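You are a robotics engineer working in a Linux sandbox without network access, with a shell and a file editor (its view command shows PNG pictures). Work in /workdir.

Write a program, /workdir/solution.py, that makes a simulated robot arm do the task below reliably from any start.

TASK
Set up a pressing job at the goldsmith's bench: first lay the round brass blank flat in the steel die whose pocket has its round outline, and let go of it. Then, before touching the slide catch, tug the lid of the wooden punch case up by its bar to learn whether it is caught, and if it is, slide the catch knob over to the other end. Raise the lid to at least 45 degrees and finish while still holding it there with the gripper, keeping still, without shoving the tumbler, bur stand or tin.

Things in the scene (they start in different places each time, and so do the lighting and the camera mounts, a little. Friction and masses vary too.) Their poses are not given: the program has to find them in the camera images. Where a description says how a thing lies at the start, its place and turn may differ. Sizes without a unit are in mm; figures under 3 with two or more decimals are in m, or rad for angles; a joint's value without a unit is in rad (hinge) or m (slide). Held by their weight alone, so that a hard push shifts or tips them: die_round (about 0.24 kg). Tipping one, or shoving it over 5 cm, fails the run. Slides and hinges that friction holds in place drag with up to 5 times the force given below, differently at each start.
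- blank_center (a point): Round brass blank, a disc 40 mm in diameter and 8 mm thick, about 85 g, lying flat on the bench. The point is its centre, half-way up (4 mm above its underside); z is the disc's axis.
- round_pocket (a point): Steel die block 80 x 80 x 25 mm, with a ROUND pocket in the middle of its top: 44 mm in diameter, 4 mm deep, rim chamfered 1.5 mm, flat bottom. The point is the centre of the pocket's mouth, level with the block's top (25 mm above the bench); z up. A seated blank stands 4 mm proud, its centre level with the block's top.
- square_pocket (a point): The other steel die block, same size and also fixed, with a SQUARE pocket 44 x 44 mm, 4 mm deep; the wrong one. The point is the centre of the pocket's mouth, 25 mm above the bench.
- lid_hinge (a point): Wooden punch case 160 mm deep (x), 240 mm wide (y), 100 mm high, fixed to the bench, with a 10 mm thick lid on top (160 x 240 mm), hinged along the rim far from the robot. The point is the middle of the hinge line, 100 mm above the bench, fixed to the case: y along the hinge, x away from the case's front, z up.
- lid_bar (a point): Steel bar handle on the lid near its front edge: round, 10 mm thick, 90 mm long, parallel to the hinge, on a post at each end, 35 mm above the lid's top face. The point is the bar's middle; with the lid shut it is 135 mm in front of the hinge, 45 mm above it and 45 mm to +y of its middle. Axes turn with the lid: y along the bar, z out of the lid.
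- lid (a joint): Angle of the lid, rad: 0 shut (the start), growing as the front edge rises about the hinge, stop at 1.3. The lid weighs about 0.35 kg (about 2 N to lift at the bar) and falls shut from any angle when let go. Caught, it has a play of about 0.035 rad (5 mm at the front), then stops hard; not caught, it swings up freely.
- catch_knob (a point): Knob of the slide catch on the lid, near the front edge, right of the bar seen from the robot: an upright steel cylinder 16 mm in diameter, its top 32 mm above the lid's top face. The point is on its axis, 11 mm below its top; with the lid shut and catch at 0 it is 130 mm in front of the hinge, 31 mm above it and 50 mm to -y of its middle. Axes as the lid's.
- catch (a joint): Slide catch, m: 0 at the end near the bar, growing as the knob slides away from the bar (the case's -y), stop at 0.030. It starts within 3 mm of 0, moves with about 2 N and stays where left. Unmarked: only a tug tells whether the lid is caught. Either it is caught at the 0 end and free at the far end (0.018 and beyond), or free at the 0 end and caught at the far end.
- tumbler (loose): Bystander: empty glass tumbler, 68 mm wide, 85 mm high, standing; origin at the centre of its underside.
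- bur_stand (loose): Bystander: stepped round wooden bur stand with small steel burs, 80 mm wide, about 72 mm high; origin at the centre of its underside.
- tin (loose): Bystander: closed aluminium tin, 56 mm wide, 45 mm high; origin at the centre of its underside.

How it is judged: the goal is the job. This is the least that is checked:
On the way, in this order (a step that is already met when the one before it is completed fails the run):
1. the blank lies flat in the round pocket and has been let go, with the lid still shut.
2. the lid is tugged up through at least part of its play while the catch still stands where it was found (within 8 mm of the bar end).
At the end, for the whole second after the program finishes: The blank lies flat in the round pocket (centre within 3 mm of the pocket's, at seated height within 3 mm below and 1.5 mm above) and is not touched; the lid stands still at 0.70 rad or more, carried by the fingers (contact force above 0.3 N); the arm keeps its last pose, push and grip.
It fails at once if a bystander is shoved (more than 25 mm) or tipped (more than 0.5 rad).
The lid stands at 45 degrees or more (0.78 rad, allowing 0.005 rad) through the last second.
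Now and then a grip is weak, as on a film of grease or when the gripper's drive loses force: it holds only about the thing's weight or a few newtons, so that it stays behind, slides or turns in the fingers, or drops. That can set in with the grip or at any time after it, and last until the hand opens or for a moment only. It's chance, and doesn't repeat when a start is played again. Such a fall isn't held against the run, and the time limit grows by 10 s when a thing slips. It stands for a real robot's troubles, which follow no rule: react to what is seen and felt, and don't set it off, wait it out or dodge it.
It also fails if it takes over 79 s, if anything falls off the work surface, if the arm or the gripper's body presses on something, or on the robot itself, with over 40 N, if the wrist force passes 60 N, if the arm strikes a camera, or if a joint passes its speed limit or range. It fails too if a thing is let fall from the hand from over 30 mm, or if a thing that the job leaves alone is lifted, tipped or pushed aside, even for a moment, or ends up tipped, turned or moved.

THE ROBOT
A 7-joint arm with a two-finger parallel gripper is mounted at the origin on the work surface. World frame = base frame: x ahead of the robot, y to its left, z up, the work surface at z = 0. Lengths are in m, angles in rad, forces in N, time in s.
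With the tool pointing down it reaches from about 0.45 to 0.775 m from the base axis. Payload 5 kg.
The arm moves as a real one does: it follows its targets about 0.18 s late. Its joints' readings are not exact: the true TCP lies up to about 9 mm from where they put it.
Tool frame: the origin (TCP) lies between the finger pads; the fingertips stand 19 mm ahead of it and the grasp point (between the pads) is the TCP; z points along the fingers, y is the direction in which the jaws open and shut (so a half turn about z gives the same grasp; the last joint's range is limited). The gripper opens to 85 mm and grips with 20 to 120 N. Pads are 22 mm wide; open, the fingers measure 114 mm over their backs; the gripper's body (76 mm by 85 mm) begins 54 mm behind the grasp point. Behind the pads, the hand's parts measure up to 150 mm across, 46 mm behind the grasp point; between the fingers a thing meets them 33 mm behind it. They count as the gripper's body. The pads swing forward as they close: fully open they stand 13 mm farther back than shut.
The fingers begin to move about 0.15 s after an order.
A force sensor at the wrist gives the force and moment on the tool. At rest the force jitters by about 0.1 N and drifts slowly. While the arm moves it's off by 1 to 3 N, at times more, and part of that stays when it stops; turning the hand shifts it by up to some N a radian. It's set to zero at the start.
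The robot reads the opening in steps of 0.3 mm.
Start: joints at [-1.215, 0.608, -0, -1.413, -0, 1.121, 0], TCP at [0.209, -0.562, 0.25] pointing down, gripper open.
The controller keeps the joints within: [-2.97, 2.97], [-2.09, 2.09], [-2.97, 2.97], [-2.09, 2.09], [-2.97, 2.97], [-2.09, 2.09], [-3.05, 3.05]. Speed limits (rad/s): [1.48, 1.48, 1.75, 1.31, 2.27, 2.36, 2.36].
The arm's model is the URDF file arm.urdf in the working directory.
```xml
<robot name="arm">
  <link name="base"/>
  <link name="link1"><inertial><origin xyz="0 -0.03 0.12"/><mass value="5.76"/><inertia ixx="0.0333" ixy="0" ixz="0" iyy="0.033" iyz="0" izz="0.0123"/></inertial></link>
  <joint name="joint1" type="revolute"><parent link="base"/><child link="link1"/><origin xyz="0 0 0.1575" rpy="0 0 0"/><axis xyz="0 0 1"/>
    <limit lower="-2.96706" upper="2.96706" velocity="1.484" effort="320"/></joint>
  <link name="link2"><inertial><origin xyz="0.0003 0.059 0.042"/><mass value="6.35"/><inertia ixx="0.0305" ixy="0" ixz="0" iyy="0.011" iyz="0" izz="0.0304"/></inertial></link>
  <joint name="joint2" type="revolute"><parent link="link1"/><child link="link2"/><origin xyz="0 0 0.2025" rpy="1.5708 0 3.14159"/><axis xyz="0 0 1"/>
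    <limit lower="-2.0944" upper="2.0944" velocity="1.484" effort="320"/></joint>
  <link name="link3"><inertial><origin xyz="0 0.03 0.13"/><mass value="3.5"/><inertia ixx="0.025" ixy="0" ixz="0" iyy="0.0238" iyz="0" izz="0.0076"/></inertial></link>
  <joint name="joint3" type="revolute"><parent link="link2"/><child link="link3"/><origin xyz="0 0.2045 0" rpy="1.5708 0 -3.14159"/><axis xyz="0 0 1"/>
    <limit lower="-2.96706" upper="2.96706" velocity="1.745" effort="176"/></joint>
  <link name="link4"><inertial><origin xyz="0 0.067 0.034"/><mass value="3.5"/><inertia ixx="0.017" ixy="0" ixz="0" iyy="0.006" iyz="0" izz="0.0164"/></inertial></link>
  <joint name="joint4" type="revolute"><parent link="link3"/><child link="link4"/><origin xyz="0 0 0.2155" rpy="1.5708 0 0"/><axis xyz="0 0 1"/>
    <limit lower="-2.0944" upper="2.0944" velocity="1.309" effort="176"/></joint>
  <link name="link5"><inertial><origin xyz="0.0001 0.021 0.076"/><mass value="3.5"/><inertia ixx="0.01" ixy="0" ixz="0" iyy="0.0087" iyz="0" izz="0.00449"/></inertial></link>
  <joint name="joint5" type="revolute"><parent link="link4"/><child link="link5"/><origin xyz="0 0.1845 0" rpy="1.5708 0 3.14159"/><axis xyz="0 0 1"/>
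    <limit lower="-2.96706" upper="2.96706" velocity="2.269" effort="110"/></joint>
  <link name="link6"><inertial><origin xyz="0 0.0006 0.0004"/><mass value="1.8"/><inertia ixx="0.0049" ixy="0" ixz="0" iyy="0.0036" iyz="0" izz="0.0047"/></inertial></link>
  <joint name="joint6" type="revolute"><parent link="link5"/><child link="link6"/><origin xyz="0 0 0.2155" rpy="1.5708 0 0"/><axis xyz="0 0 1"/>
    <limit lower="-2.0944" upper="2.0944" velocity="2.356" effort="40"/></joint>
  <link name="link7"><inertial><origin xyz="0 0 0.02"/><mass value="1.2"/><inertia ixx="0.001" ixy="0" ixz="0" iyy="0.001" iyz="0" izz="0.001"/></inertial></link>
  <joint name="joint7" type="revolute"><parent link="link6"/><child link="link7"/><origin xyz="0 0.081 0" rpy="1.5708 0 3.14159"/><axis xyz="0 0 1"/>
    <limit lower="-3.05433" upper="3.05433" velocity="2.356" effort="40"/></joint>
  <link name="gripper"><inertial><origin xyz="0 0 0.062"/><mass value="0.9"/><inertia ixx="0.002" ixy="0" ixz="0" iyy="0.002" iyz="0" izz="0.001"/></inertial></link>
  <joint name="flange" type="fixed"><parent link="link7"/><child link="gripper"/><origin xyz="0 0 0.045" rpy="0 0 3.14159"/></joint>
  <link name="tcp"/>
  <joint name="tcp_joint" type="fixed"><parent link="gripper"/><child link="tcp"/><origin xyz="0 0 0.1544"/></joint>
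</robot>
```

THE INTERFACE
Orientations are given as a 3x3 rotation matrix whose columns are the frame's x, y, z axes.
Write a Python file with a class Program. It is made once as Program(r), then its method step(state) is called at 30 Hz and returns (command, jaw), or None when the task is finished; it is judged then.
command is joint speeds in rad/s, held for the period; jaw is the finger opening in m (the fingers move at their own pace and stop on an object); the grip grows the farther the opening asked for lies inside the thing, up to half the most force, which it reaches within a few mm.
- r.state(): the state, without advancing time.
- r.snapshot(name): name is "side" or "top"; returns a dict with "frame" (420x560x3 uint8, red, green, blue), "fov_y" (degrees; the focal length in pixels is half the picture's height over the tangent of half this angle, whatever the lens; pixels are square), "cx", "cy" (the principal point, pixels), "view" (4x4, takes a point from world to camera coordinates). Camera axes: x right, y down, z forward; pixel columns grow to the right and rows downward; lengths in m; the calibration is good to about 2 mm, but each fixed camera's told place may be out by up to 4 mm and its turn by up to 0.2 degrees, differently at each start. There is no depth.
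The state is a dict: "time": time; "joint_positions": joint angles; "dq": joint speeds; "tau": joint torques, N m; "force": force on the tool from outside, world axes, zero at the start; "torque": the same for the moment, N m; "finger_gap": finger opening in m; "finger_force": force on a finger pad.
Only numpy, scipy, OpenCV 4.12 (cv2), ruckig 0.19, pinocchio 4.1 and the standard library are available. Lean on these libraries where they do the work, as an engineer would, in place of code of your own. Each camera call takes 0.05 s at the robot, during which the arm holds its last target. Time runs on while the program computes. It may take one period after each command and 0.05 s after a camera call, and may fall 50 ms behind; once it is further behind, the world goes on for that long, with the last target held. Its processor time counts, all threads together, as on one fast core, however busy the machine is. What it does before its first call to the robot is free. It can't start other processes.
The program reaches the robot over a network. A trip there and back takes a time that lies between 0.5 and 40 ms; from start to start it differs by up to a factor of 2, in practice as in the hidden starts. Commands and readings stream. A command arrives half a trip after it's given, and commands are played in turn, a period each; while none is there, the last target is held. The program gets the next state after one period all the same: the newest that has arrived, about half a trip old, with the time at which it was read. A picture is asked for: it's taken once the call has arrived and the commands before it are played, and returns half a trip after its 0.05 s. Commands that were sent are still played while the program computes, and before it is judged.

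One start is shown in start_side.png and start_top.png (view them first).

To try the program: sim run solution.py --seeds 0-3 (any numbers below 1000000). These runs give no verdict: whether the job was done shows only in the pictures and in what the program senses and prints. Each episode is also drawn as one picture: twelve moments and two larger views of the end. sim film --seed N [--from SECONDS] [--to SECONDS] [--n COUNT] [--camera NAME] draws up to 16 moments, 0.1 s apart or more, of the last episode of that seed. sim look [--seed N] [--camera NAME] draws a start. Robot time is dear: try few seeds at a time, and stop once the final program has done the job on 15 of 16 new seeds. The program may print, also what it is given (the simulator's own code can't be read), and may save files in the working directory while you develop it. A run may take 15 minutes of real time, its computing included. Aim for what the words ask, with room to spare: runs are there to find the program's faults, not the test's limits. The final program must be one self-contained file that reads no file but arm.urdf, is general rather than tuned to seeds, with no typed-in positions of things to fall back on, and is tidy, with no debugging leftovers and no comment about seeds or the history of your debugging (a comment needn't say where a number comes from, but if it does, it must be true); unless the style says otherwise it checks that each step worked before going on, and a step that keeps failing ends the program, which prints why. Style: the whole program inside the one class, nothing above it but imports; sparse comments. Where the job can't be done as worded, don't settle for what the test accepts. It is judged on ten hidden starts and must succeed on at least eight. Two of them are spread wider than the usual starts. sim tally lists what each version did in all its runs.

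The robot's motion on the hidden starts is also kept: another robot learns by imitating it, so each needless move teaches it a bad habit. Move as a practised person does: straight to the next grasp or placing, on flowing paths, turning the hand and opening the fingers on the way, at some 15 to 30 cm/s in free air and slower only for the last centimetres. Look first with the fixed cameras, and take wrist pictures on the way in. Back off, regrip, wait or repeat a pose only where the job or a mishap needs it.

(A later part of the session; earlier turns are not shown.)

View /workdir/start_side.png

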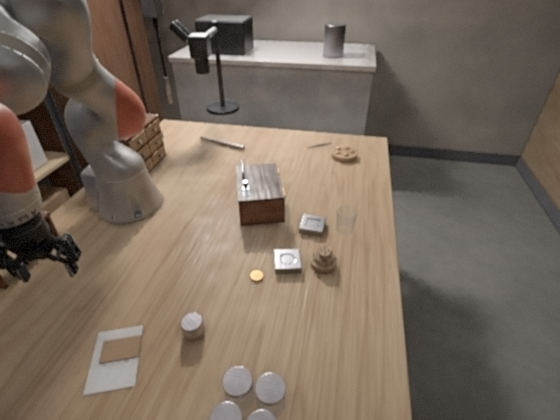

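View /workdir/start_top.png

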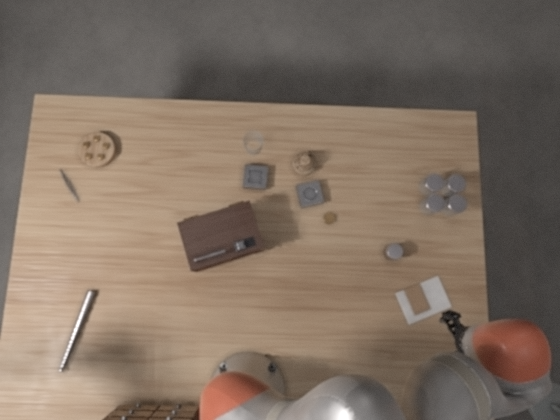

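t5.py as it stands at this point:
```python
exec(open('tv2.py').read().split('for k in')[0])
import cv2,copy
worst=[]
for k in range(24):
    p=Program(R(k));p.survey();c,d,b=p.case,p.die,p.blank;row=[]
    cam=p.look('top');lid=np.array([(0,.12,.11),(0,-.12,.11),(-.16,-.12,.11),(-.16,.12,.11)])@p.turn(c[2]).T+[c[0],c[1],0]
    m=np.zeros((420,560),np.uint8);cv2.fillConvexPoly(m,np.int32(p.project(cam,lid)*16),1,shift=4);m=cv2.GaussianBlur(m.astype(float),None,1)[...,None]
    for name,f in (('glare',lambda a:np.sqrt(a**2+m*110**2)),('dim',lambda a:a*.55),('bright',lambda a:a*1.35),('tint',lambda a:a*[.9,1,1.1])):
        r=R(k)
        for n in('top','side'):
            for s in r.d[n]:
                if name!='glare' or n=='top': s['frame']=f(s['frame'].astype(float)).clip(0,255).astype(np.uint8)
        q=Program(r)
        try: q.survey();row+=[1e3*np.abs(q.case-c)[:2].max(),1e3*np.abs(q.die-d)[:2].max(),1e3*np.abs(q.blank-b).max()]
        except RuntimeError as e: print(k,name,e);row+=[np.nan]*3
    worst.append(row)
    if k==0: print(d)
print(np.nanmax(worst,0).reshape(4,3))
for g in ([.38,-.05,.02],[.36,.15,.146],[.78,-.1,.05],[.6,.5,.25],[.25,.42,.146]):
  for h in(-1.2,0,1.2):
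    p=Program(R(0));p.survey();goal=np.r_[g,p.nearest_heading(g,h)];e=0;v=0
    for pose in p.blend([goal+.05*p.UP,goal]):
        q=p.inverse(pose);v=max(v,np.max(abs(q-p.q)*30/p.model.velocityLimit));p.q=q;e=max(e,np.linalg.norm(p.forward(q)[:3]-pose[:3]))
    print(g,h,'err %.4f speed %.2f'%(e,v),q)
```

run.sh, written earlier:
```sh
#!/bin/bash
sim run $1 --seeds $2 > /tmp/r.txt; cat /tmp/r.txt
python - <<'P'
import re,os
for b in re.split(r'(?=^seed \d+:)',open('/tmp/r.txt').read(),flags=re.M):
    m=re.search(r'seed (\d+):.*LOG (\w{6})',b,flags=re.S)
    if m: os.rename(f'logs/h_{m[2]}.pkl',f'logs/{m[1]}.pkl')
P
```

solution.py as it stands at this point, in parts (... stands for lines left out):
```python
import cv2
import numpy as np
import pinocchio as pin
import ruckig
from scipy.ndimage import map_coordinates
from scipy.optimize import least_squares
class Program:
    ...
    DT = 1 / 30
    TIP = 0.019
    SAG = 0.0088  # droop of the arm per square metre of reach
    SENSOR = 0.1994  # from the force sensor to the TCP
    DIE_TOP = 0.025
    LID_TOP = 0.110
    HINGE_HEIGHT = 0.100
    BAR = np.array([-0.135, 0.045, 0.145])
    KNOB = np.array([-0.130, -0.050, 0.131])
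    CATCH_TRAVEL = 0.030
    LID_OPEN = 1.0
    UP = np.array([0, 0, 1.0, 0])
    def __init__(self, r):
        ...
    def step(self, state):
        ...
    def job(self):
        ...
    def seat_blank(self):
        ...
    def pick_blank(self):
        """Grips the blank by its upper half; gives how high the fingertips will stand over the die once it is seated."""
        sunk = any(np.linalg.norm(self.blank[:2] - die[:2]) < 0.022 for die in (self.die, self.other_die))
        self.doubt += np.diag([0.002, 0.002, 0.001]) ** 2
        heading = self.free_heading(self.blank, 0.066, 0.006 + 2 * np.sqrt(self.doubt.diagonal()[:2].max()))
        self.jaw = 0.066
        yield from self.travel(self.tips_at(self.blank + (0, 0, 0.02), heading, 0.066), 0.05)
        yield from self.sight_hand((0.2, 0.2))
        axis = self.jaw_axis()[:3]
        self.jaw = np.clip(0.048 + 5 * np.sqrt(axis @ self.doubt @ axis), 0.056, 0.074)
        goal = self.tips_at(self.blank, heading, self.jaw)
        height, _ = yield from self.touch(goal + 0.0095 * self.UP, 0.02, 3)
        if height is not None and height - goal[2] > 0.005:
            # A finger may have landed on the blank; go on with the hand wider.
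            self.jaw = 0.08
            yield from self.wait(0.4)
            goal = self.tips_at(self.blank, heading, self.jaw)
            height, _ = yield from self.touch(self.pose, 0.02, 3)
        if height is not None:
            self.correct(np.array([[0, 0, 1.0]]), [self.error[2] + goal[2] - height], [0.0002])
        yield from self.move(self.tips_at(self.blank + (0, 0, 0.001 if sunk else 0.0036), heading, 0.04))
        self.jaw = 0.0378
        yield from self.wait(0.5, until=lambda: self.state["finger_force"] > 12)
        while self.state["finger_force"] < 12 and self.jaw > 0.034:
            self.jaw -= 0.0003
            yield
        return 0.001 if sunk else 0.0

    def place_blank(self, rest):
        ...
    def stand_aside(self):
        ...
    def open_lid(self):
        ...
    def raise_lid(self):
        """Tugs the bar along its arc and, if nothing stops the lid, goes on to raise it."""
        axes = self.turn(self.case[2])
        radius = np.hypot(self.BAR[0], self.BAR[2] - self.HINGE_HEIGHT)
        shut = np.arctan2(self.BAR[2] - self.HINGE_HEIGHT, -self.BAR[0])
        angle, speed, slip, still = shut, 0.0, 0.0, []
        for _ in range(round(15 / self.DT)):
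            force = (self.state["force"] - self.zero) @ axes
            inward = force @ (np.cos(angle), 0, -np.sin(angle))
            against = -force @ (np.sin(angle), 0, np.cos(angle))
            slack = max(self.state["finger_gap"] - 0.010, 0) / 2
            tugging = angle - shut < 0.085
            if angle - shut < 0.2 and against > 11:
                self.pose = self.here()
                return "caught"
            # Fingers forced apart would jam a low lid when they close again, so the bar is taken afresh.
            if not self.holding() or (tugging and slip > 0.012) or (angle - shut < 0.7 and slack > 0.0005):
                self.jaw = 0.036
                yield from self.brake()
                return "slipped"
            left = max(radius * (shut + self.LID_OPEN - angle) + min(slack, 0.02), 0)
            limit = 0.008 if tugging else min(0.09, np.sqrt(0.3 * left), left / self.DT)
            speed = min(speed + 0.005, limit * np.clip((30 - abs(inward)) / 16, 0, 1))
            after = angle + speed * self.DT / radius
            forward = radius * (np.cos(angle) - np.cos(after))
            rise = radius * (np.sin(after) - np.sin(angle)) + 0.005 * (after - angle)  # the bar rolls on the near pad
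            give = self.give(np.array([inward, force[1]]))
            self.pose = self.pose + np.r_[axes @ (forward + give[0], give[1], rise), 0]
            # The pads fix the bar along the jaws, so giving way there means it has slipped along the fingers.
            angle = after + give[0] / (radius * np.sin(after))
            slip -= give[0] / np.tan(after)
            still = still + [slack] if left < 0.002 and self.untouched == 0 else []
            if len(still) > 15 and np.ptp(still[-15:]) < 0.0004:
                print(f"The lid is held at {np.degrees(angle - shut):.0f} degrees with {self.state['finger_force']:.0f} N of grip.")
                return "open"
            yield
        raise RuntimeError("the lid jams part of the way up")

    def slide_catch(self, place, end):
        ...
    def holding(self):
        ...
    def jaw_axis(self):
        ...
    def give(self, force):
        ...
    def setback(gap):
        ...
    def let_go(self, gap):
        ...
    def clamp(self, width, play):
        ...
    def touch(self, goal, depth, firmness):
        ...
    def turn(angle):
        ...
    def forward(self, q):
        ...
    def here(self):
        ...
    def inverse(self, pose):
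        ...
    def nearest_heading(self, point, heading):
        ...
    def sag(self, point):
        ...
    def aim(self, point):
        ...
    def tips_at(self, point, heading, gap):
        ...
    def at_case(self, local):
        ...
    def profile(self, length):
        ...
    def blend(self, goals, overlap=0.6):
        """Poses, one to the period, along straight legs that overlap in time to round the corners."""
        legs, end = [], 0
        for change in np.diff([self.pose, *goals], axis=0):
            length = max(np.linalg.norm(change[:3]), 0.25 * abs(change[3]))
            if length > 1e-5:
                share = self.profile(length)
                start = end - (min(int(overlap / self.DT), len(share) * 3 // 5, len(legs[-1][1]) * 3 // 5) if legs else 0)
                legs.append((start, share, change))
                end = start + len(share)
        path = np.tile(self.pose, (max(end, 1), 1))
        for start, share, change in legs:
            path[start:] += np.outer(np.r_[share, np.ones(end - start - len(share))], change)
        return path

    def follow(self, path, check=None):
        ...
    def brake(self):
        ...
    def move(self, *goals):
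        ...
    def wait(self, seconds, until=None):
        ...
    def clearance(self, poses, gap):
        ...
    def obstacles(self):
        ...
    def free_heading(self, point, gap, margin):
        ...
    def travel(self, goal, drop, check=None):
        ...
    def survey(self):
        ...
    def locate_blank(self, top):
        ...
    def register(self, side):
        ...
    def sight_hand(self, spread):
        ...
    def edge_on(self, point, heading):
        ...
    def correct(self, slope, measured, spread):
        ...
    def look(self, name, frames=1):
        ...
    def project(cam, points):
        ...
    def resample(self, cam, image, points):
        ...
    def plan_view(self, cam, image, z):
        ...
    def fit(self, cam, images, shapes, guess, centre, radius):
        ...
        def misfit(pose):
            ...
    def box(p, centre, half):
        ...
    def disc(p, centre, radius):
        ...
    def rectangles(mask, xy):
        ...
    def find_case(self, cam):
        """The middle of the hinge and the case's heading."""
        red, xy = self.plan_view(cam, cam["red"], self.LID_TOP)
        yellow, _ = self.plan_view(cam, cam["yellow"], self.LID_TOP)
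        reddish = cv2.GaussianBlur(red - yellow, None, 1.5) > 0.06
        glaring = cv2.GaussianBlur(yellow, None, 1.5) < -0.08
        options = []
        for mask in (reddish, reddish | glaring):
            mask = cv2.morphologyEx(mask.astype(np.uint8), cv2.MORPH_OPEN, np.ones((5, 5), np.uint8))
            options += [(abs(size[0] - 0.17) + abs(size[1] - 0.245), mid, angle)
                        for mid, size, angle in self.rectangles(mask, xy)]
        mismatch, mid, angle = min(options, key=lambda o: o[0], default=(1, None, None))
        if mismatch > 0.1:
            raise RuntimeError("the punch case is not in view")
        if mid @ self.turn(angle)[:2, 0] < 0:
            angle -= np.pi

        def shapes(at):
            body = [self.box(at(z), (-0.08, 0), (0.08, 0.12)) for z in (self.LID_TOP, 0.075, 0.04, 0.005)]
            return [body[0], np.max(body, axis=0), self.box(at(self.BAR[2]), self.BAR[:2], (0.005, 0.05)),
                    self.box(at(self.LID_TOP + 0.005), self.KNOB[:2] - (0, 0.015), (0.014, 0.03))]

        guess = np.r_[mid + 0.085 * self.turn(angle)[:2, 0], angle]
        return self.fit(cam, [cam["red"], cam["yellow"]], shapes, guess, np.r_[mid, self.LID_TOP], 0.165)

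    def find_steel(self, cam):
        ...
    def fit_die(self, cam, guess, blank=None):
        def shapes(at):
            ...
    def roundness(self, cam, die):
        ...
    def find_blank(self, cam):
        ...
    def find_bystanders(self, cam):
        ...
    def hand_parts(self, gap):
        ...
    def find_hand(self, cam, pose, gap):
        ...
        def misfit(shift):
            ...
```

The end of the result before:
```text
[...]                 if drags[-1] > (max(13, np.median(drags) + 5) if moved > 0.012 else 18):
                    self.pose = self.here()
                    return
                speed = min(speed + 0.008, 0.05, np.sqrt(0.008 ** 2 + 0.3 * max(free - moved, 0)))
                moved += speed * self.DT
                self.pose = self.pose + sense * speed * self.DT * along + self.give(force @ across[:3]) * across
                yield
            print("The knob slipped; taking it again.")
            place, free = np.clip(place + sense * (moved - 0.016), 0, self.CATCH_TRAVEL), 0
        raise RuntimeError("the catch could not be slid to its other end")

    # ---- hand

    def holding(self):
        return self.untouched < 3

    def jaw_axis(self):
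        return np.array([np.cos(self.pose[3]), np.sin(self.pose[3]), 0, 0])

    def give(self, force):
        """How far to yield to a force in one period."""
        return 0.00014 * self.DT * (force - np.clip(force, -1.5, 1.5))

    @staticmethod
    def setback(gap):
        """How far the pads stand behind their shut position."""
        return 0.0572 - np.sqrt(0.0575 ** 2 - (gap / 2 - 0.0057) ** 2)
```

```bash
cd /workdir; cat > t6.py <<'E'
exec(open('tv2.py').read().split('for k in')[0])
for k in range(24):
    p=Program(R(k));p.survey()
    r=R(k)
    for s in r.d['top']: s['frame']=(s['frame']*[.9,1,1.1]).clip(0,255).astype(np.uint8)
    q=Program(r);o=q.rectangles;L=[]
    def rec(m,xy):
        l=list(o(m,xy));L.append([(a,np.array(b)) for a,b,c in l if b[0]>.08]);return l
    q.rectangles=rec;c=q.find_case(q.look('top'))
    if abs(c-p.case)[:2].max()>.01: print(k,c,p.case,L)
E
python t6.py
```

```text
14 [ 0.855  0.497 -0.371] [0.583 0.137 0.686] [[(array([0.518, 0.082]), array([0.163, 0.238]))], [(array([0.755, 0.514]), array([0.173, 0.249])), (array([ 0.645, -0.599]), array([0.102, 0.13 ])), (array([0.518, 0.082]), array([0.163, 0.238])), (array([ 0.293, -0.543]), array([0.121, 0.151]))]]
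```

```bash
cd /workdir; python - <<'E'
t=open('solution.py').read()
def rep(a,b):
    global t
    assert t.count(a)==1,(t.count(a),a)
    t=t.replace(a,b)
rep("for mask in (reddish, reddish | glaring):","for mask, penalty in ((reddish, 0), (reddish | glaring, 0.02)):")
rep("""abs(size[1] - 0.245), mid, angle)
                        for mid, size, angle in self.rectangles(mask, xy)]""","""abs(size[1] - 0.245) + penalty, mid, angle)
                        for mid, size, angle in self.rectangles(mask, xy) if np.hypot(*mid) < 0.8]""")
rep("""change)
        return path
""","""change)
        # Keep out of the zone round the base that the elbow cannot reach.
        reach = np.hypot(path[:, 0], path[:, 1])
        path[:, :2] *= np.maximum(min(0.42, reach[0], reach[-1]) / reach, 1)[:, None]
        return path
""")
rep("""                print(f"The lid is held at {np.degrees(angle - shut):.0f} degrees with {self.state['finger_force']:.0f} N of grip.")
""","""                print(f"The lid is held at {np.degrees(angle - shut):.0f} degrees, grip {self.state['finger_force']:.0f} N.")
""")
rep('''"""Grips the blank by its upper half; gives how high the fingertips will stand over the die once it is seated."""''','''"""Grips the blank by its upper half; gives the fingertips' height over the die when it is seated."""''')
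open('solution.py','w').write(t)
E
OMP_NUM_THREADS=1 python t5.py | cut -c1-110
mk(){ (cat solution.py logger.py; echo "FAULTS=$1"; cat inj.py) > $2; }
mk "[('place_blank/travel',22,6,0.044)]" f3.py; ./run.sh f3.py 13-13;  sim run solution.py --seeds 100-105
```

```text
[ 0.531 -0.137  3.174]
[[5.301 0.004 0.   ]
 [0.396 0.13  0.582]
 [0.207 0.063 0.269]
 [0.365 0.134 0.479]]
[0.38, -0.05, 0.02] -1.2 err 0.0000 speed 0.60 [-0.131  0.723  0.    -2.072 -0.     0.455  2.64 ]
[0.38, -0.05, 0.02] 0 err 0.0000 speed 0.52 [-0.131  0.723  0.    -2.072 -0.     0.455  1.44 ]
[0.38, -0.05, 0.02] 1.2 err 0.0000 speed 0.52 [-0.131  0.723  0.    -2.072 -0.     0.455  0.24 ]
[0.36, 0.15, 0.146] -1.2 err 0.0000 speed 0.57 [ 0.395  0.418  0.    -2.073 -0.     0.732  0.024]
[0.36, 0.15, 0.146] 0 err 0.0000 speed 0.57 [ 0.395  0.418  0.    -2.073 -0.     0.732  1.966]
[0.36, 0.15, 0.146] 1.2 err 0.0000 speed 0.57 [ 0.395  0.418  0.    -2.073 -0.     0.732  0.766]
[0.78, -0.1, 0.05] -1.2 err 0.0000 speed 0.73 [-0.128  1.331  0.    -0.57  -0.     1.241  2.643]
[0.78, -0.1, 0.05] 0 err 0.0000 speed 0.73 [-0.128  1.331  0.    -0.57  -0.     1.241  1.443]
[0.78, -0.1, 0.05] 1.2 err 0.0000 speed 0.73 [-0.128  1.331  0.    -0.57  -0.     1.241  0.243]
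[0.6, 0.5, 0.25] -1.2 err 0.0000 speed 1.08 [ 0.695  1.137  0.    -0.449 -0.     1.555  0.324]
[0.6, 0.5, 0.25] 0 err 0.0000 speed 1.08 [ 0.695  1.137  0.    -0.449 -0.     1.555  2.266]
[0.6, 0.5, 0.25] 1.2 err 0.0000 speed 1.08 [ 0.695  1.137  0.    -0.449 -0.     1.555  1.066]
[0.25, 0.42, 0.146] -1.2 err 0.0000 speed 0.78 [ 1.034  0.542  0.    -1.852 -0.     0.748  0.663]
[0.25, 0.42, 0.146] 0 err 0.0000 speed 0.78 [ 1.034  0.542  0.    -1.852 -0.     0.748  2.605]
[0.25, 0.42, 0.146] 1.2 err 0.0000 speed 0.78 [ 1.034  0.542  0.    -1.852 -0.     0.748  1.405]
seed 13: ran (29.79 s, 0.07 s of it while the program computed)
  peaks (forces smoothed over 0.04 s; joint_speed as a share of its limit): {'wrist_N': 22.81, 'joint_speed': 0.62}
  printed:
    @inject place_blank/travel 7.18
    The blank was dropped.
    The blank lies 81 mm from the pocket's centre; picking it up again.
    The blank is in the round pocket, seen 1.1 mm from its centre.
    The lid is held at 57 degrees, grip 17 N.
    LOG c33a12
seed 13 drawn, picture: /workdir/pics/film_45_13.png
1 run
seed 100: ran (27.22 s, 0.28 s of it while the program computed)
  peaks (forces smoothed over 0.04 s; joint_speed as a share of its limit): {'wrist_N': 25.71, 'joint_speed': 0.69}
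  printed:
    The blank is in the round pocket, seen 0.4 mm from its centre.
    The lid is caught; sliding the catch over.
    The lid is held at 57 degrees, grip 18 N.
seed 101: ran (20.42 s, 0.23 s of it while the program computed)
  peaks (forces smoothed over 0.04 s; joint_speed as a share of its limit): {'wrist_N': 26.89, 'joint_speed': 0.68}
  printed:
    The blank is in the round pocket, seen 0.9 mm from its centre.
    The lid is held at 57 degrees, grip 18 N.
seed 102: ran (19.7 s, 0.15 s of it while the program computed)
  peaks (forces smoothed over 0.04 s; joint_speed as a share of its limit): {'wrist_N': 23.87, 'joint_speed': 0.56}
  printed:
    The blank is in the round pocket, seen 1.0 mm from its centre.
    The lid is held at 57 degrees, grip 18 N.
seed 103: ran (27.35 s, 0.13 s of it while the program computed)
  peaks (forces smoothed over 0.04 s; joint_speed as a share of its limit): {'wrist_N': 25.99, 'joint_speed': 0.52}
  printed:
    The blank is in the round pocket, seen 1.6 mm from its centre.
    The lid is caught; sliding the catch over.
    The lid is held at 57 degrees, grip 18 N.
seed 104: ran (26.37 s, 0.15 s of it while the program computed)
  peaks (forces smoothed over 0.04 s; joint_speed as a share of its limit): {'wrist_N': 24.42, 'joint_speed': 0.33}
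  printed:
    The blank is in the round pocket, seen 0.2 mm from its centre.
    The lid is caught; sliding the catch over.
    The lid is held at 57 degrees, grip 18 N.
seed 105: ran (19.25 s, 0.22 s of it while the program computed)
  peaks (forces smoothed over 0.04 s; joint_speed as a share of its limit): {'wrist_N': 19.89, 'joint_speed': 0.35}
  printed:
    The blank is in the round pocket, seen 0.9 mm from its centre.
    The lid is held at 57 degrees, grip 18 N.
seed 100 drawn, picture: /workdir/pics/film_51_100.png
seed 101 drawn, picture: /workdir/pics/film_51_101.png
seed 102 drawn, picture: /workdir/pics/film_51_102.png
seed 103 drawn, picture: /workdir/pics/film_51_103.png
seed 104 drawn, picture: /workdir/pics/film_51_104.png
seed 105 drawn, picture: /workdir/pics/film_51_105.png
6 run
```

```bash
cd /workdir; cat > ends.py <<'E'
import cv2,sys,numpy as np
ims=[]
for f in sys.argv[1:]:
    a=cv2.imread(f);t=a[675:,:600][80:300,130:450];s=a[675:,600:][80:340,200:440]
    im=np.hstack([cv2.resize(t,(582,400),interpolation=cv2.INTER_CUBIC),cv2.resize(s,(369,400),interpolation=cv2.INTER_CUBIC)]);cv2.putText(im,f.split('_')[-1],(5,20),0,.7,(255,255,255),2);ims.append(im)
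ims+=[ims[0]*0]*(len(ims)%2)
cv2.imwrite('pics/e.png',np.vstack([np.hstack(ims[i:i+2]) for i in range(0,len(ims),2)]))
E
python ends.py pics/film_51_10*.png
mk(){ (cat solution.py logger.py; echo "FAULTS=$1"; cat inj.py) > $2; }
mk "[('place_blank/travel',31,6,0.044)]" f3.py; ./run.sh f3.py 13-14
```

View /workdir/pics/e.png

```text
seed 13: ran (29.67 s, 0.06 s of it while the program computed)
  peaks (forces smoothed over 0.04 s; joint_speed as a share of its limit): {'wrist_N': 20.29, 'joint_speed': 0.62}
  printed:
    @inject place_blank/travel 7.47
    The blank was dropped.
    The blank lies 7 mm from the pocket's centre; picking it up again.
    The blank is in the round pocket, seen 1.3 mm from its centre.
    The lid is held at 57 degrees, grip 17 N.
    LOG c33a12
seed 14: ran (35.71 s, 0.06 s of it while the program computed)
  peaks (forces smoothed over 0.04 s; joint_speed as a share of its limit): {'wrist_N': 29.34, 'joint_speed': 0.58}
  printed:
    @inject place_blank/travel 7.13
    The blank was dropped.
    The blank lies 2 mm from the pocket's centre; picking it up again.
    The blank is in the round pocket, seen 1.2 mm from its centre.
    The lid is caught; sliding the catch over.
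    The lid is held at 57 degrees, grip 18 N.
    LOG ae9039
seed 13 drawn, picture: /workdir/pics/film_53_13.png
seed 14 drawn, picture: /workdir/pics/film_53_14.png
2 run
```

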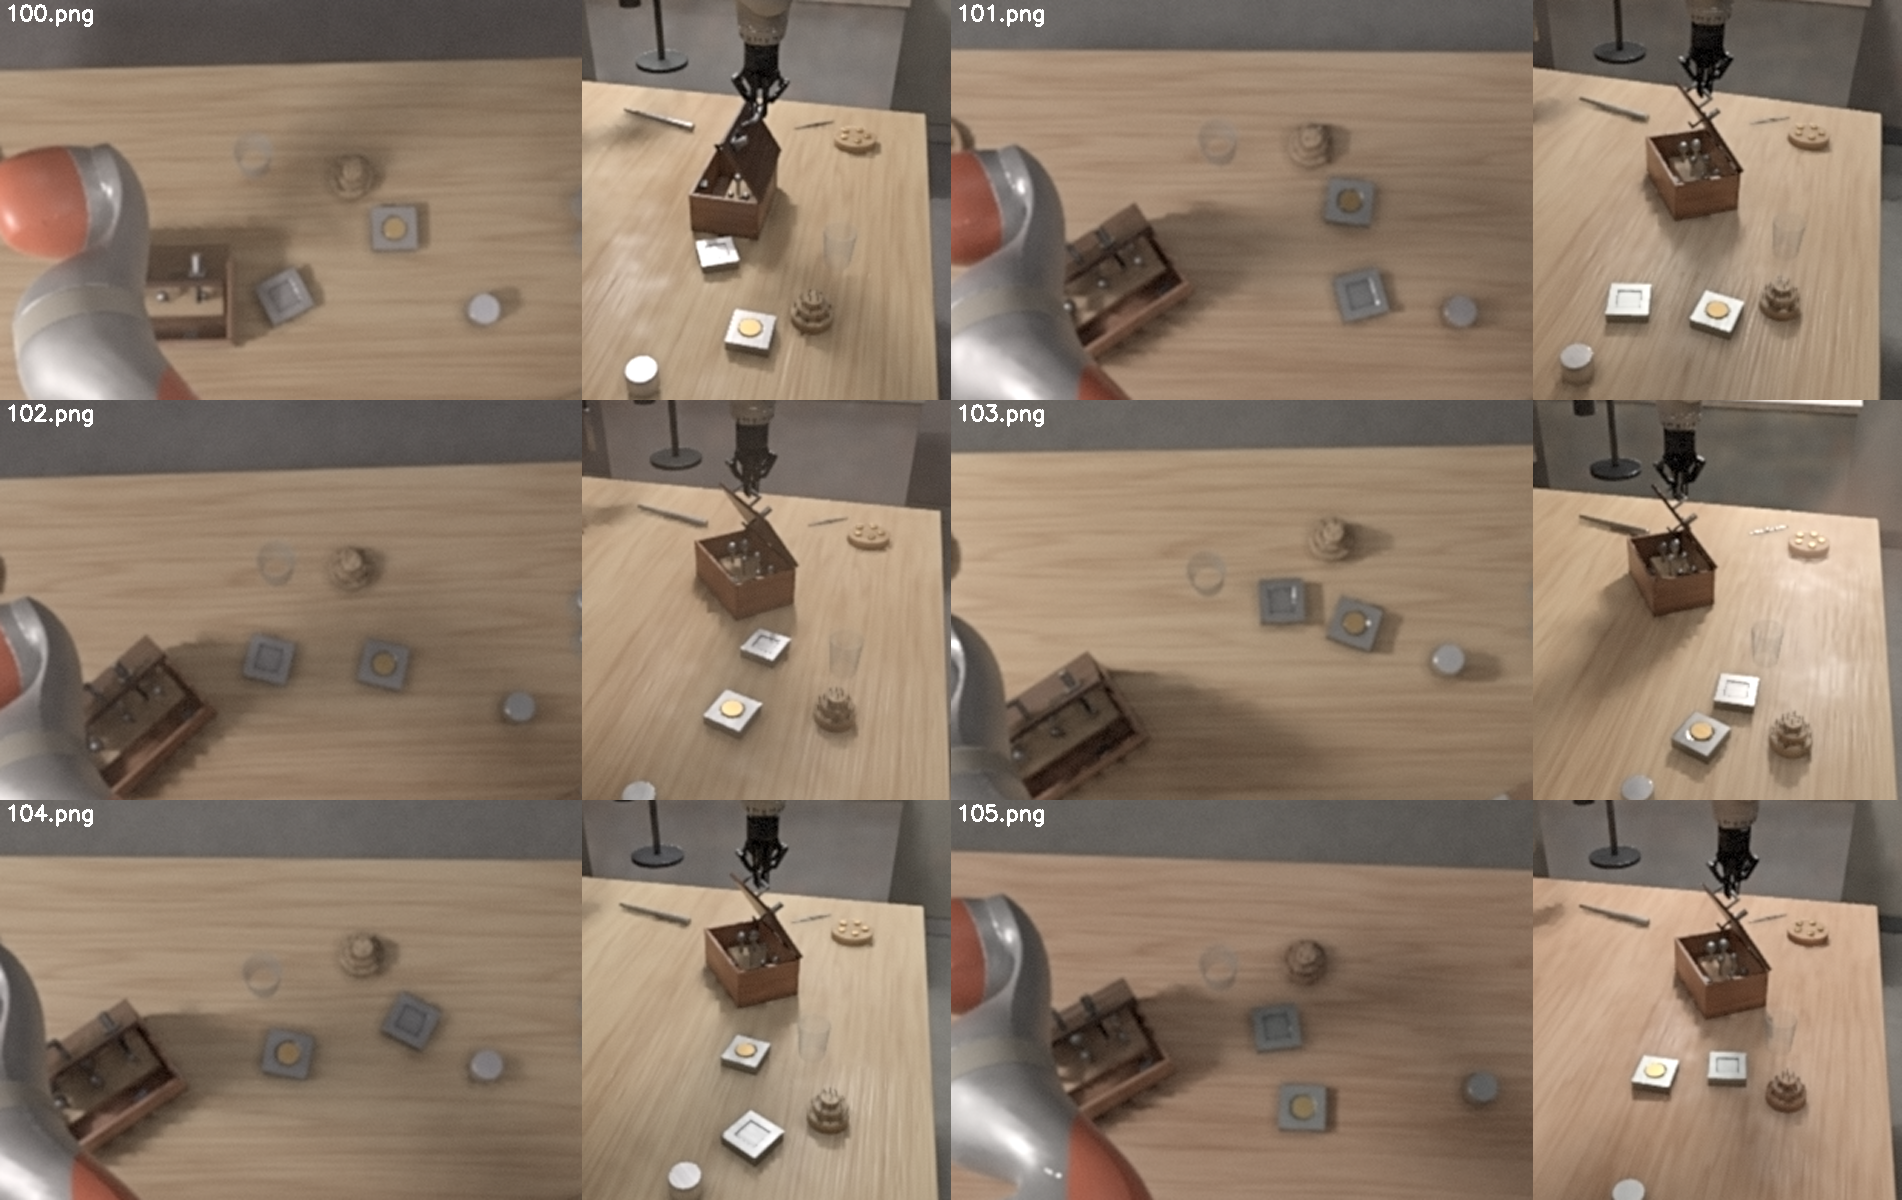

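```bash
cd /workdir; sed -n '260,545p' solution.py; awk 'length>125{print FILENAME": "FNR": "length}' solution.py; grep -n -i -e seed -e dbg -e '#[a-z]' solution.py
```

```text

    def let_go(self, gap):
        self.jaw = gap
        yield from self.wait(0.6, until=lambda: self.untouched > 0)

    def clamp(self, width, play):
        """Closes lightly on a fixed part up to play off centre; the hand follows the finger that meets it first."""
        axis, origin, met, side, forces = self.jaw_axis(), self.pose, 0.0, 0, []
        for tick in range(round(3.5 / self.DT)):
            if tick < 9 and self.untouched or not forces:
                forces.append(self.state["force"])
                self.zero = np.median(forces[-5:], axis=0)
            push = (self.state["force"] - self.zero) @ axis[:3]
            gap, grip = self.state["finger_gap"], self.state["finger_force"]
            if not side and abs(push) > 2 and not self.untouched:
                met, side = gap, np.sign(push)
            if self.jaw > width - 0.001:
                rate = 0.022 if side or self.jaw < width + 2 * play else 0.045
                self.jaw = max(self.jaw - rate * self.DT, width - 0.001)
            elif gap < width + 0.0003:
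                if grip > 10 and abs(push) < 5:
                    break
                origin = origin + self.give(push) * axis
                if grip < 10:
                    self.jaw = max(self.jaw - 0.00004, width - 0.002)
            elif tick * self.DT > 2.5:
                break
            self.pose = origin + side * max(met - max(self.jaw, width), 0) / 2 * axis
            yield
        if self.holding():
            self.error = self.error - side * max(met - width, 0) / 2 * axis[:3]
        return self.holding()

    def touch(self, goal, depth, firmness):
        """Goes to goal and creeps on down; gives the height of contact and its lever from the tool's axis."""
        creep = 0.006 * self.DT
        path = self.blend([goal])
        if self.pose[2] - goal[2] > creep * len(path):
            path = self.blend([goal + creep * len(path) * self.UP])
            path -= np.outer(np.arange(1, len(path) + 1), creep * self.UP)
        path = np.vstack([path, path[-1] - np.outer(np.arange(creep, depth, creep), self.UP)])
        calm = [np.r_[self.state["force"], self.state["torque"]]]
        for self.pose in path:
            yield
            calm.append(np.r_[self.state["force"], self.state["torque"]])
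            zero = np.median(calm[-30:], axis=0)
            if calm[-1][2] - zero[2] > firmness:
                break
        else:
            return None, None
        height = self.here()[2]
        self.pose = np.r_[self.pose[:2], height + 0.0005, self.pose[3]]
        load = calm[-1] - zero
        for _ in range(4):
            yield
            load += np.r_[self.state["force"], self.state["torque"]] - zero
        arm = self.SENSOR + self.TIP
        return height, np.array([-load[4] - arm * load[0], load[3] - arm * load[1]]) / load[2]

    # ---- motion

    @staticmethod
    def turn(angle):
        c, s = np.cos(angle), np.sin(angle)
        return np.array([[c, -s, 0], [s, c, 0], [0, 0, 1]])

    def forward(self, q):
        pin.framesForwardKinematics(self.model, self.data, np.asarray(q, float))
        tcp = self.data.oMf[self.frame]
        return np.r_[tcp.translation, np.arctan2(tcp.rotation[1, 1], tcp.rotation[0, 1])]

    def here(self):
        return np.r_[self.forward(self.state["joint_positions"])[:3], self.pose[3]]

    def inverse(self, pose):
        c, s = np.cos(pose[3]), np.sin(pose[3])
        reach = np.hypot(pose[0], pose[1])
        # Close to the base the elbow cannot fold far enough, so the wrist leans outward.
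        lean = max(np.sqrt(max(0.418 ** 2 - (pose[2] - 0.08) ** 2, 0)) - reach, 0) / 0.28
        goal = pin.exp3(lean / reach * np.array([-pose[1], pose[0], 0])) @ np.array([[-s, c, 0], [c, s, 0], [0, 0, -1]])
        q, used = self.q.copy(), [0, 1, 3, 4, 5, 6]
        for _ in range(3):
            J = pin.computeFrameJacobian(self.model, self.data, q, self.frame, pin.LOCAL_WORLD_ALIGNED)[:, used]
            pin.framesForwardKinematics(self.model, self.data, q)
            tcp = self.data.oMf[self.frame]
            miss = np.r_[pose[:3] - tcp.translation, pin.log3(goal @ tcp.rotation.T)]
            q[used] += np.linalg.solve(J.T @ J + 1e-6 * np.eye(6), J.T @ miss)
            q = np.clip(q, self.model.lowerPositionLimit + 0.015, self.model.upperPositionLimit - 0.015)
        return q

    def nearest_heading(self, point, heading):
        """The equivalent grasp that needs least turning and keeps the last joint in range."""
        options = heading + np.pi * (np.round((self.pose[3] - heading) / np.pi) + np.array([0, -1, 1]))
        swing = np.arctan2(point[1], point[0]) - np.arctan2(self.pose[1], self.pose[0])
        return min(options, key=lambda h: abs(h - self.pose[3]) + 10 * (abs(self.q[6] + swing - h + self.pose[3]) > 2.75))

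    def sag(self, point):
        return np.array([0, 0, self.SAG * np.hypot(point[0], point[1]) ** 2])

    def aim(self, point):
        return point - self.error + self.sag(point)

    def tips_at(self, point, heading, gap):
        return np.r_[self.aim(point) + (0, 0, self.TIP - self.setback(gap)), heading]

    def at_case(self, local):
        point = self.turn(self.case[2]) @ local + np.r_[self.case[:2], 0]
        return np.r_[self.aim(point), self.nearest_heading(point, self.case[2])]

    def profile(self, length):
        """Share of a rest-to-rest move that is done after each period."""
        plan, move = ruckig.InputParameter(1), ruckig.Trajectory(1)
        plan.current_position, plan.target_position = [0.0], [length]
        plan.max_velocity, plan.max_acceleration, plan.max_jerk = [0.27], [0.6], [4.0]
        ruckig.Ruckig(1).calculate(plan, move)
        times = np.minimum(np.arange(1, int(move.duration / self.DT) + 2) * self.DT, move.duration)
        return np.array([move.at_time(t)[0][0] for t in times]) / length

    def blend(self, goals, overlap=0.6):
        """Poses, one to the period, along straight legs that overlap in time to round the corners."""
        legs, end = [], 0
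        for change in np.diff([self.pose, *goals], axis=0):
            length = max(np.linalg.norm(change[:3]), 0.25 * abs(change[3]))
            if length > 1e-5:
                share = self.profile(length)
                start = end - (min(int(overlap / self.DT), len(share) * 3 // 5, len(legs[-1][1]) * 3 // 5) if legs else 0)
                legs.append((start, share, change))
                end = start + len(share)
        path = np.tile(self.pose, (max(end, 1), 1))
        for start, share, change in legs:
            path[start:] += np.outer(np.r_[share, np.ones(end - start - len(share))], change)
        # Keep out of the zone round the base that the elbow cannot reach.
        reach = np.hypot(path[:, 0], path[:, 1])
        path[:, :2] *= np.maximum(min(0.42, reach[0], reach[-1]) / reach, 1)[:, None]
        return path

    def follow(self, path, check=None):
        for self.pose in path:
            yield
            if np.linalg.norm(self.state["force"]) > 40:
                self.pose = self.here()
                yield from self.wait(0.3)
                raise RuntimeError("the hand ran into something")
            if check and not check():
                return False
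        return True

    def brake(self):
        stride = self.stride
        for share in np.linspace(1, 0, 9)[1:]:
            self.pose = self.pose + share * stride
            yield

    def move(self, *goals):
        yield from self.follow(self.blend(goals))

    def wait(self, seconds, until=None):
        for _ in range(round(seconds / self.DT)):
            if until and until():
                return
            yield

    def clearance(self, poses, gap):
        """Least distance from the hand to each obstacle, for each pose."""
        g = gap / 2
        outline = [(0.013, g + 0.009, -0.021), (0.011, g + 0.009, 0), (0.014, g + 0.02, 0.018), (0.014, g + 0.032, 0.028),
                   (0.02, 0.07, 0.055), (0.02, 0.072, 0.085), (0.038, 0.02, 0.054), (0.028, 0.043, 0.054),
                   (0.05, 0, 0.14), (0.036, 0.036, 0.14)]
        x, y, z = np.vstack([np.array(outline) * (i, j, 1) for i in (-1, 1) for j in (-1, 1)]).T
        poses = np.asarray(poses) + np.r_[self.error, 0]
        c, s = np.cos(poses[:, 3:]), np.sin(poses[:, 3:])
        points = np.dstack([poses[:, :1] + y * c + x * s, poses[:, 1:2] + y * s - x * c])
        distances = []
        for centre, angle, half, rounding, top in self.obstacles():
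            out = np.abs((points - centre) @ self.turn(angle)[:2, :2]) - half
            beside = np.linalg.norm(np.maximum(out, 0), axis=2) + np.minimum(out.max(axis=2), 0) - rounding
            distances.append(np.maximum(beside, poses[:, 2:3] + z - top).min(axis=1))
        return np.array(distances).T

    def obstacles(self):
        axes = self.turn(self.case[2])[:2, :2]
        fittings = [((-0.08, 0), (0.08, 0.12), self.LID_TOP), (self.BAR[:2], (0.005, 0.05), 0.15),
                    (self.KNOB[:2], (0.008, 0.008), 0.142)]
        return ([(d[:2], d[2], 0.04, 0, self.DIE_TOP) for d in (self.die, self.other_die)]
                + [(self.case[:2] + axes @ mid, self.case[2], half, 0, top) for mid, half, top in fittings]
                + [(place, 0, 0, radius, top) for place, radius, top in self.bystanders])

    def free_heading(self, point, gap, margin):
        """A heading that leaves the hand room at point, shows both fingers to the side camera and turns little."""
        headings = [self.nearest_heading(point, self.pose[3] + a) for a in np.arange(-15, 16) * 0.1]
        room = self.clearance([self.tips_at(point, h, gap) for h in headings], gap)
        room = room[:, 2 if point[2] > 0 else 0:].min(axis=1)
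        hidden = self.edge_on(point, np.array(headings))
        cost = (300 * np.maximum(margin - room, 0) + np.abs(headings - self.pose[3])
                + 2 * np.maximum(hidden - 0.3, 0) + 10 * np.maximum(hidden - 0.85, 0))
        return headings[np.argmin(cost)]

    def travel(self, goal, drop, check=None):
        """Takes the lowest arch to goal that clears everything, and comes down on it from above."""
        gap = max(self.jaw, 0.04)
        wanted = np.minimum(self.clearance([self.pose, goal], gap).min(axis=0) - 0.002, 0.018)
        for level, overlap in ((0.065, 0.6), (0.09, 0.6), (0.13, 0.6), (0.17, 0.6), (0.2, 0.6), (0.21, 0.3)):
            up, over = self.pose.copy(), goal.copy()
            up[2], over[2] = max(up[2], level), max(goal[2] + drop, level)
            path = self.blend([up, over, goal], overlap)
            if np.all(self.clearance(path[::2], gap) > wanted):
                break
        return (yield from self.follow(path, check))

    # ---- where things are

    def survey(self):
        top, side = self.look("top", 2), self.look("side")
        self.case = self.find_case(top)
        dies, tins = self.find_steel(top)
        if len(dies) < 2:
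            raise RuntimeError("the two dies are not both in view")
        self.other_die, self.die = sorted(
            dies, key=lambda d: self.roundness(top, d) + 0.5 * self.roundness(side, self.fit_die(side, d)))
        if not self.locate_blank(top):
            raise RuntimeError("the blank is not in view")
        self.bystanders = [(place, 0.028, 0.045) for place in tins] + self.find_bystanders(top)
        self.register(side)

    def locate_blank(self, top):
        """Sets self.blank to its centre and the height of what it lies on; the round die is measured anew."""
        place = self.find_blank(top)
        if place is None:
            return False
        raised = top["eye"][:2] + (place - top["eye"][:2]) * (top["eye"][2] - 0.03) / (top["eye"][2] - 0.008)
        self.die = self.fit_die(top, self.die, raised)
        floor, face = 0.0, 0.007
        for die in (self.die, self.other_die):
            if np.abs((raised - die[:2]) @ self.turn(die[2])[:2, :2]).max() < 0.04:
                floor, place = self.DIE_TOP, raised
                face = self.DIE_TOP + (0.003 if np.linalg.norm(raised - die[:2]) < 0.006 else 0.006)
        place = self.fit(top, [top["yellow"] - 0.8 * top["red"]], lambda at: [self.disc(at(face), 0, 0.02)],
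                         place, np.r_[place, face], 0.033)
        self.blank = np.r_[place, floor]
        return True

    def register(self, side):
        """Shifts the side camera so that it agrees with the top one about the dies."""
        offsets = [(die - self.fit_die(side, die, self.blank[:2]))[:2] for die in (self.die, self.other_die)]
        self.empty, self.side_offset = side, np.r_[np.mean(offsets, axis=0), 0]

    def sight_hand(self, spread):
        yield from self.wait(0.2)
        side = self.look("side")
        side["eye"] = side["eye"] + self.side_offset
        self.state = self.r.state()
        pose = self.here()
        pose[:3] -= self.sag(pose)
        slope = (self.project(side, pose[:3] + 0.001 * np.eye(3)) - self.project(side, pose[:3])).T / 0.001
        seen = self.find_hand(side, pose, self.state["finger_gap"])
        spread = np.array(spread) + (0, 25 * max(self.edge_on(pose, pose[3]) - 0.85, 0))
        surprise = seen - slope @ self.error
        if surprise @ np.linalg.solve(slope @ self.doubt @ slope.T + np.diag(spread) ** 2, surprise) < 20:
            self.correct(slope, seen, spread)

    def edge_on(self, point, heading):
        """0 when the side camera sees the fingers side by side, 1 when one hides the other."""
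        sight = point[:2] - self.empty["eye"][:2]
        return np.abs(np.cos(heading - np.arctan2(sight[1], sight[0])))

    def correct(self, slope, measured, spread):
        """Kalman update of the hand's error."""
        gain = self.doubt @ slope.T @ np.linalg.inv(slope @ self.doubt @ slope.T + np.diag(spread) ** 2)
        self.error = self.error + gain @ (measured - slope @ self.error)
        self.doubt = self.doubt - gain @ slope @ self.doubt

    # ---- vision

    def look(self, name, frames=1):
        """A picture as log brightness and two log colour ratios, which shadows hardly change."""
        shots = [self.r.snapshot(name) for _ in range(frames)]
        cam = shots[0]
        red, green, blue = cv2.split(cv2.log(np.mean([s["frame"] for s in shots], axis=0, dtype=np.float32) + 4))
        view = np.asarray(cam["view"])
        return {"R": view[:3, :3], "eye": -view[:3, :3].T @ view[:3, 3], "c": np.array([cam["cx"], cam["cy"]]),
                "f": len(red) / 2 / np.tan(np.radians(cam["fov_y"]) / 2),
                "light": (red + green + blue) / 3, "red": red - green, "yellow": green - blue}

    @staticmethod
    def project(cam, points):
        p = (points - cam["eye"]) @ cam["R"].T
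```

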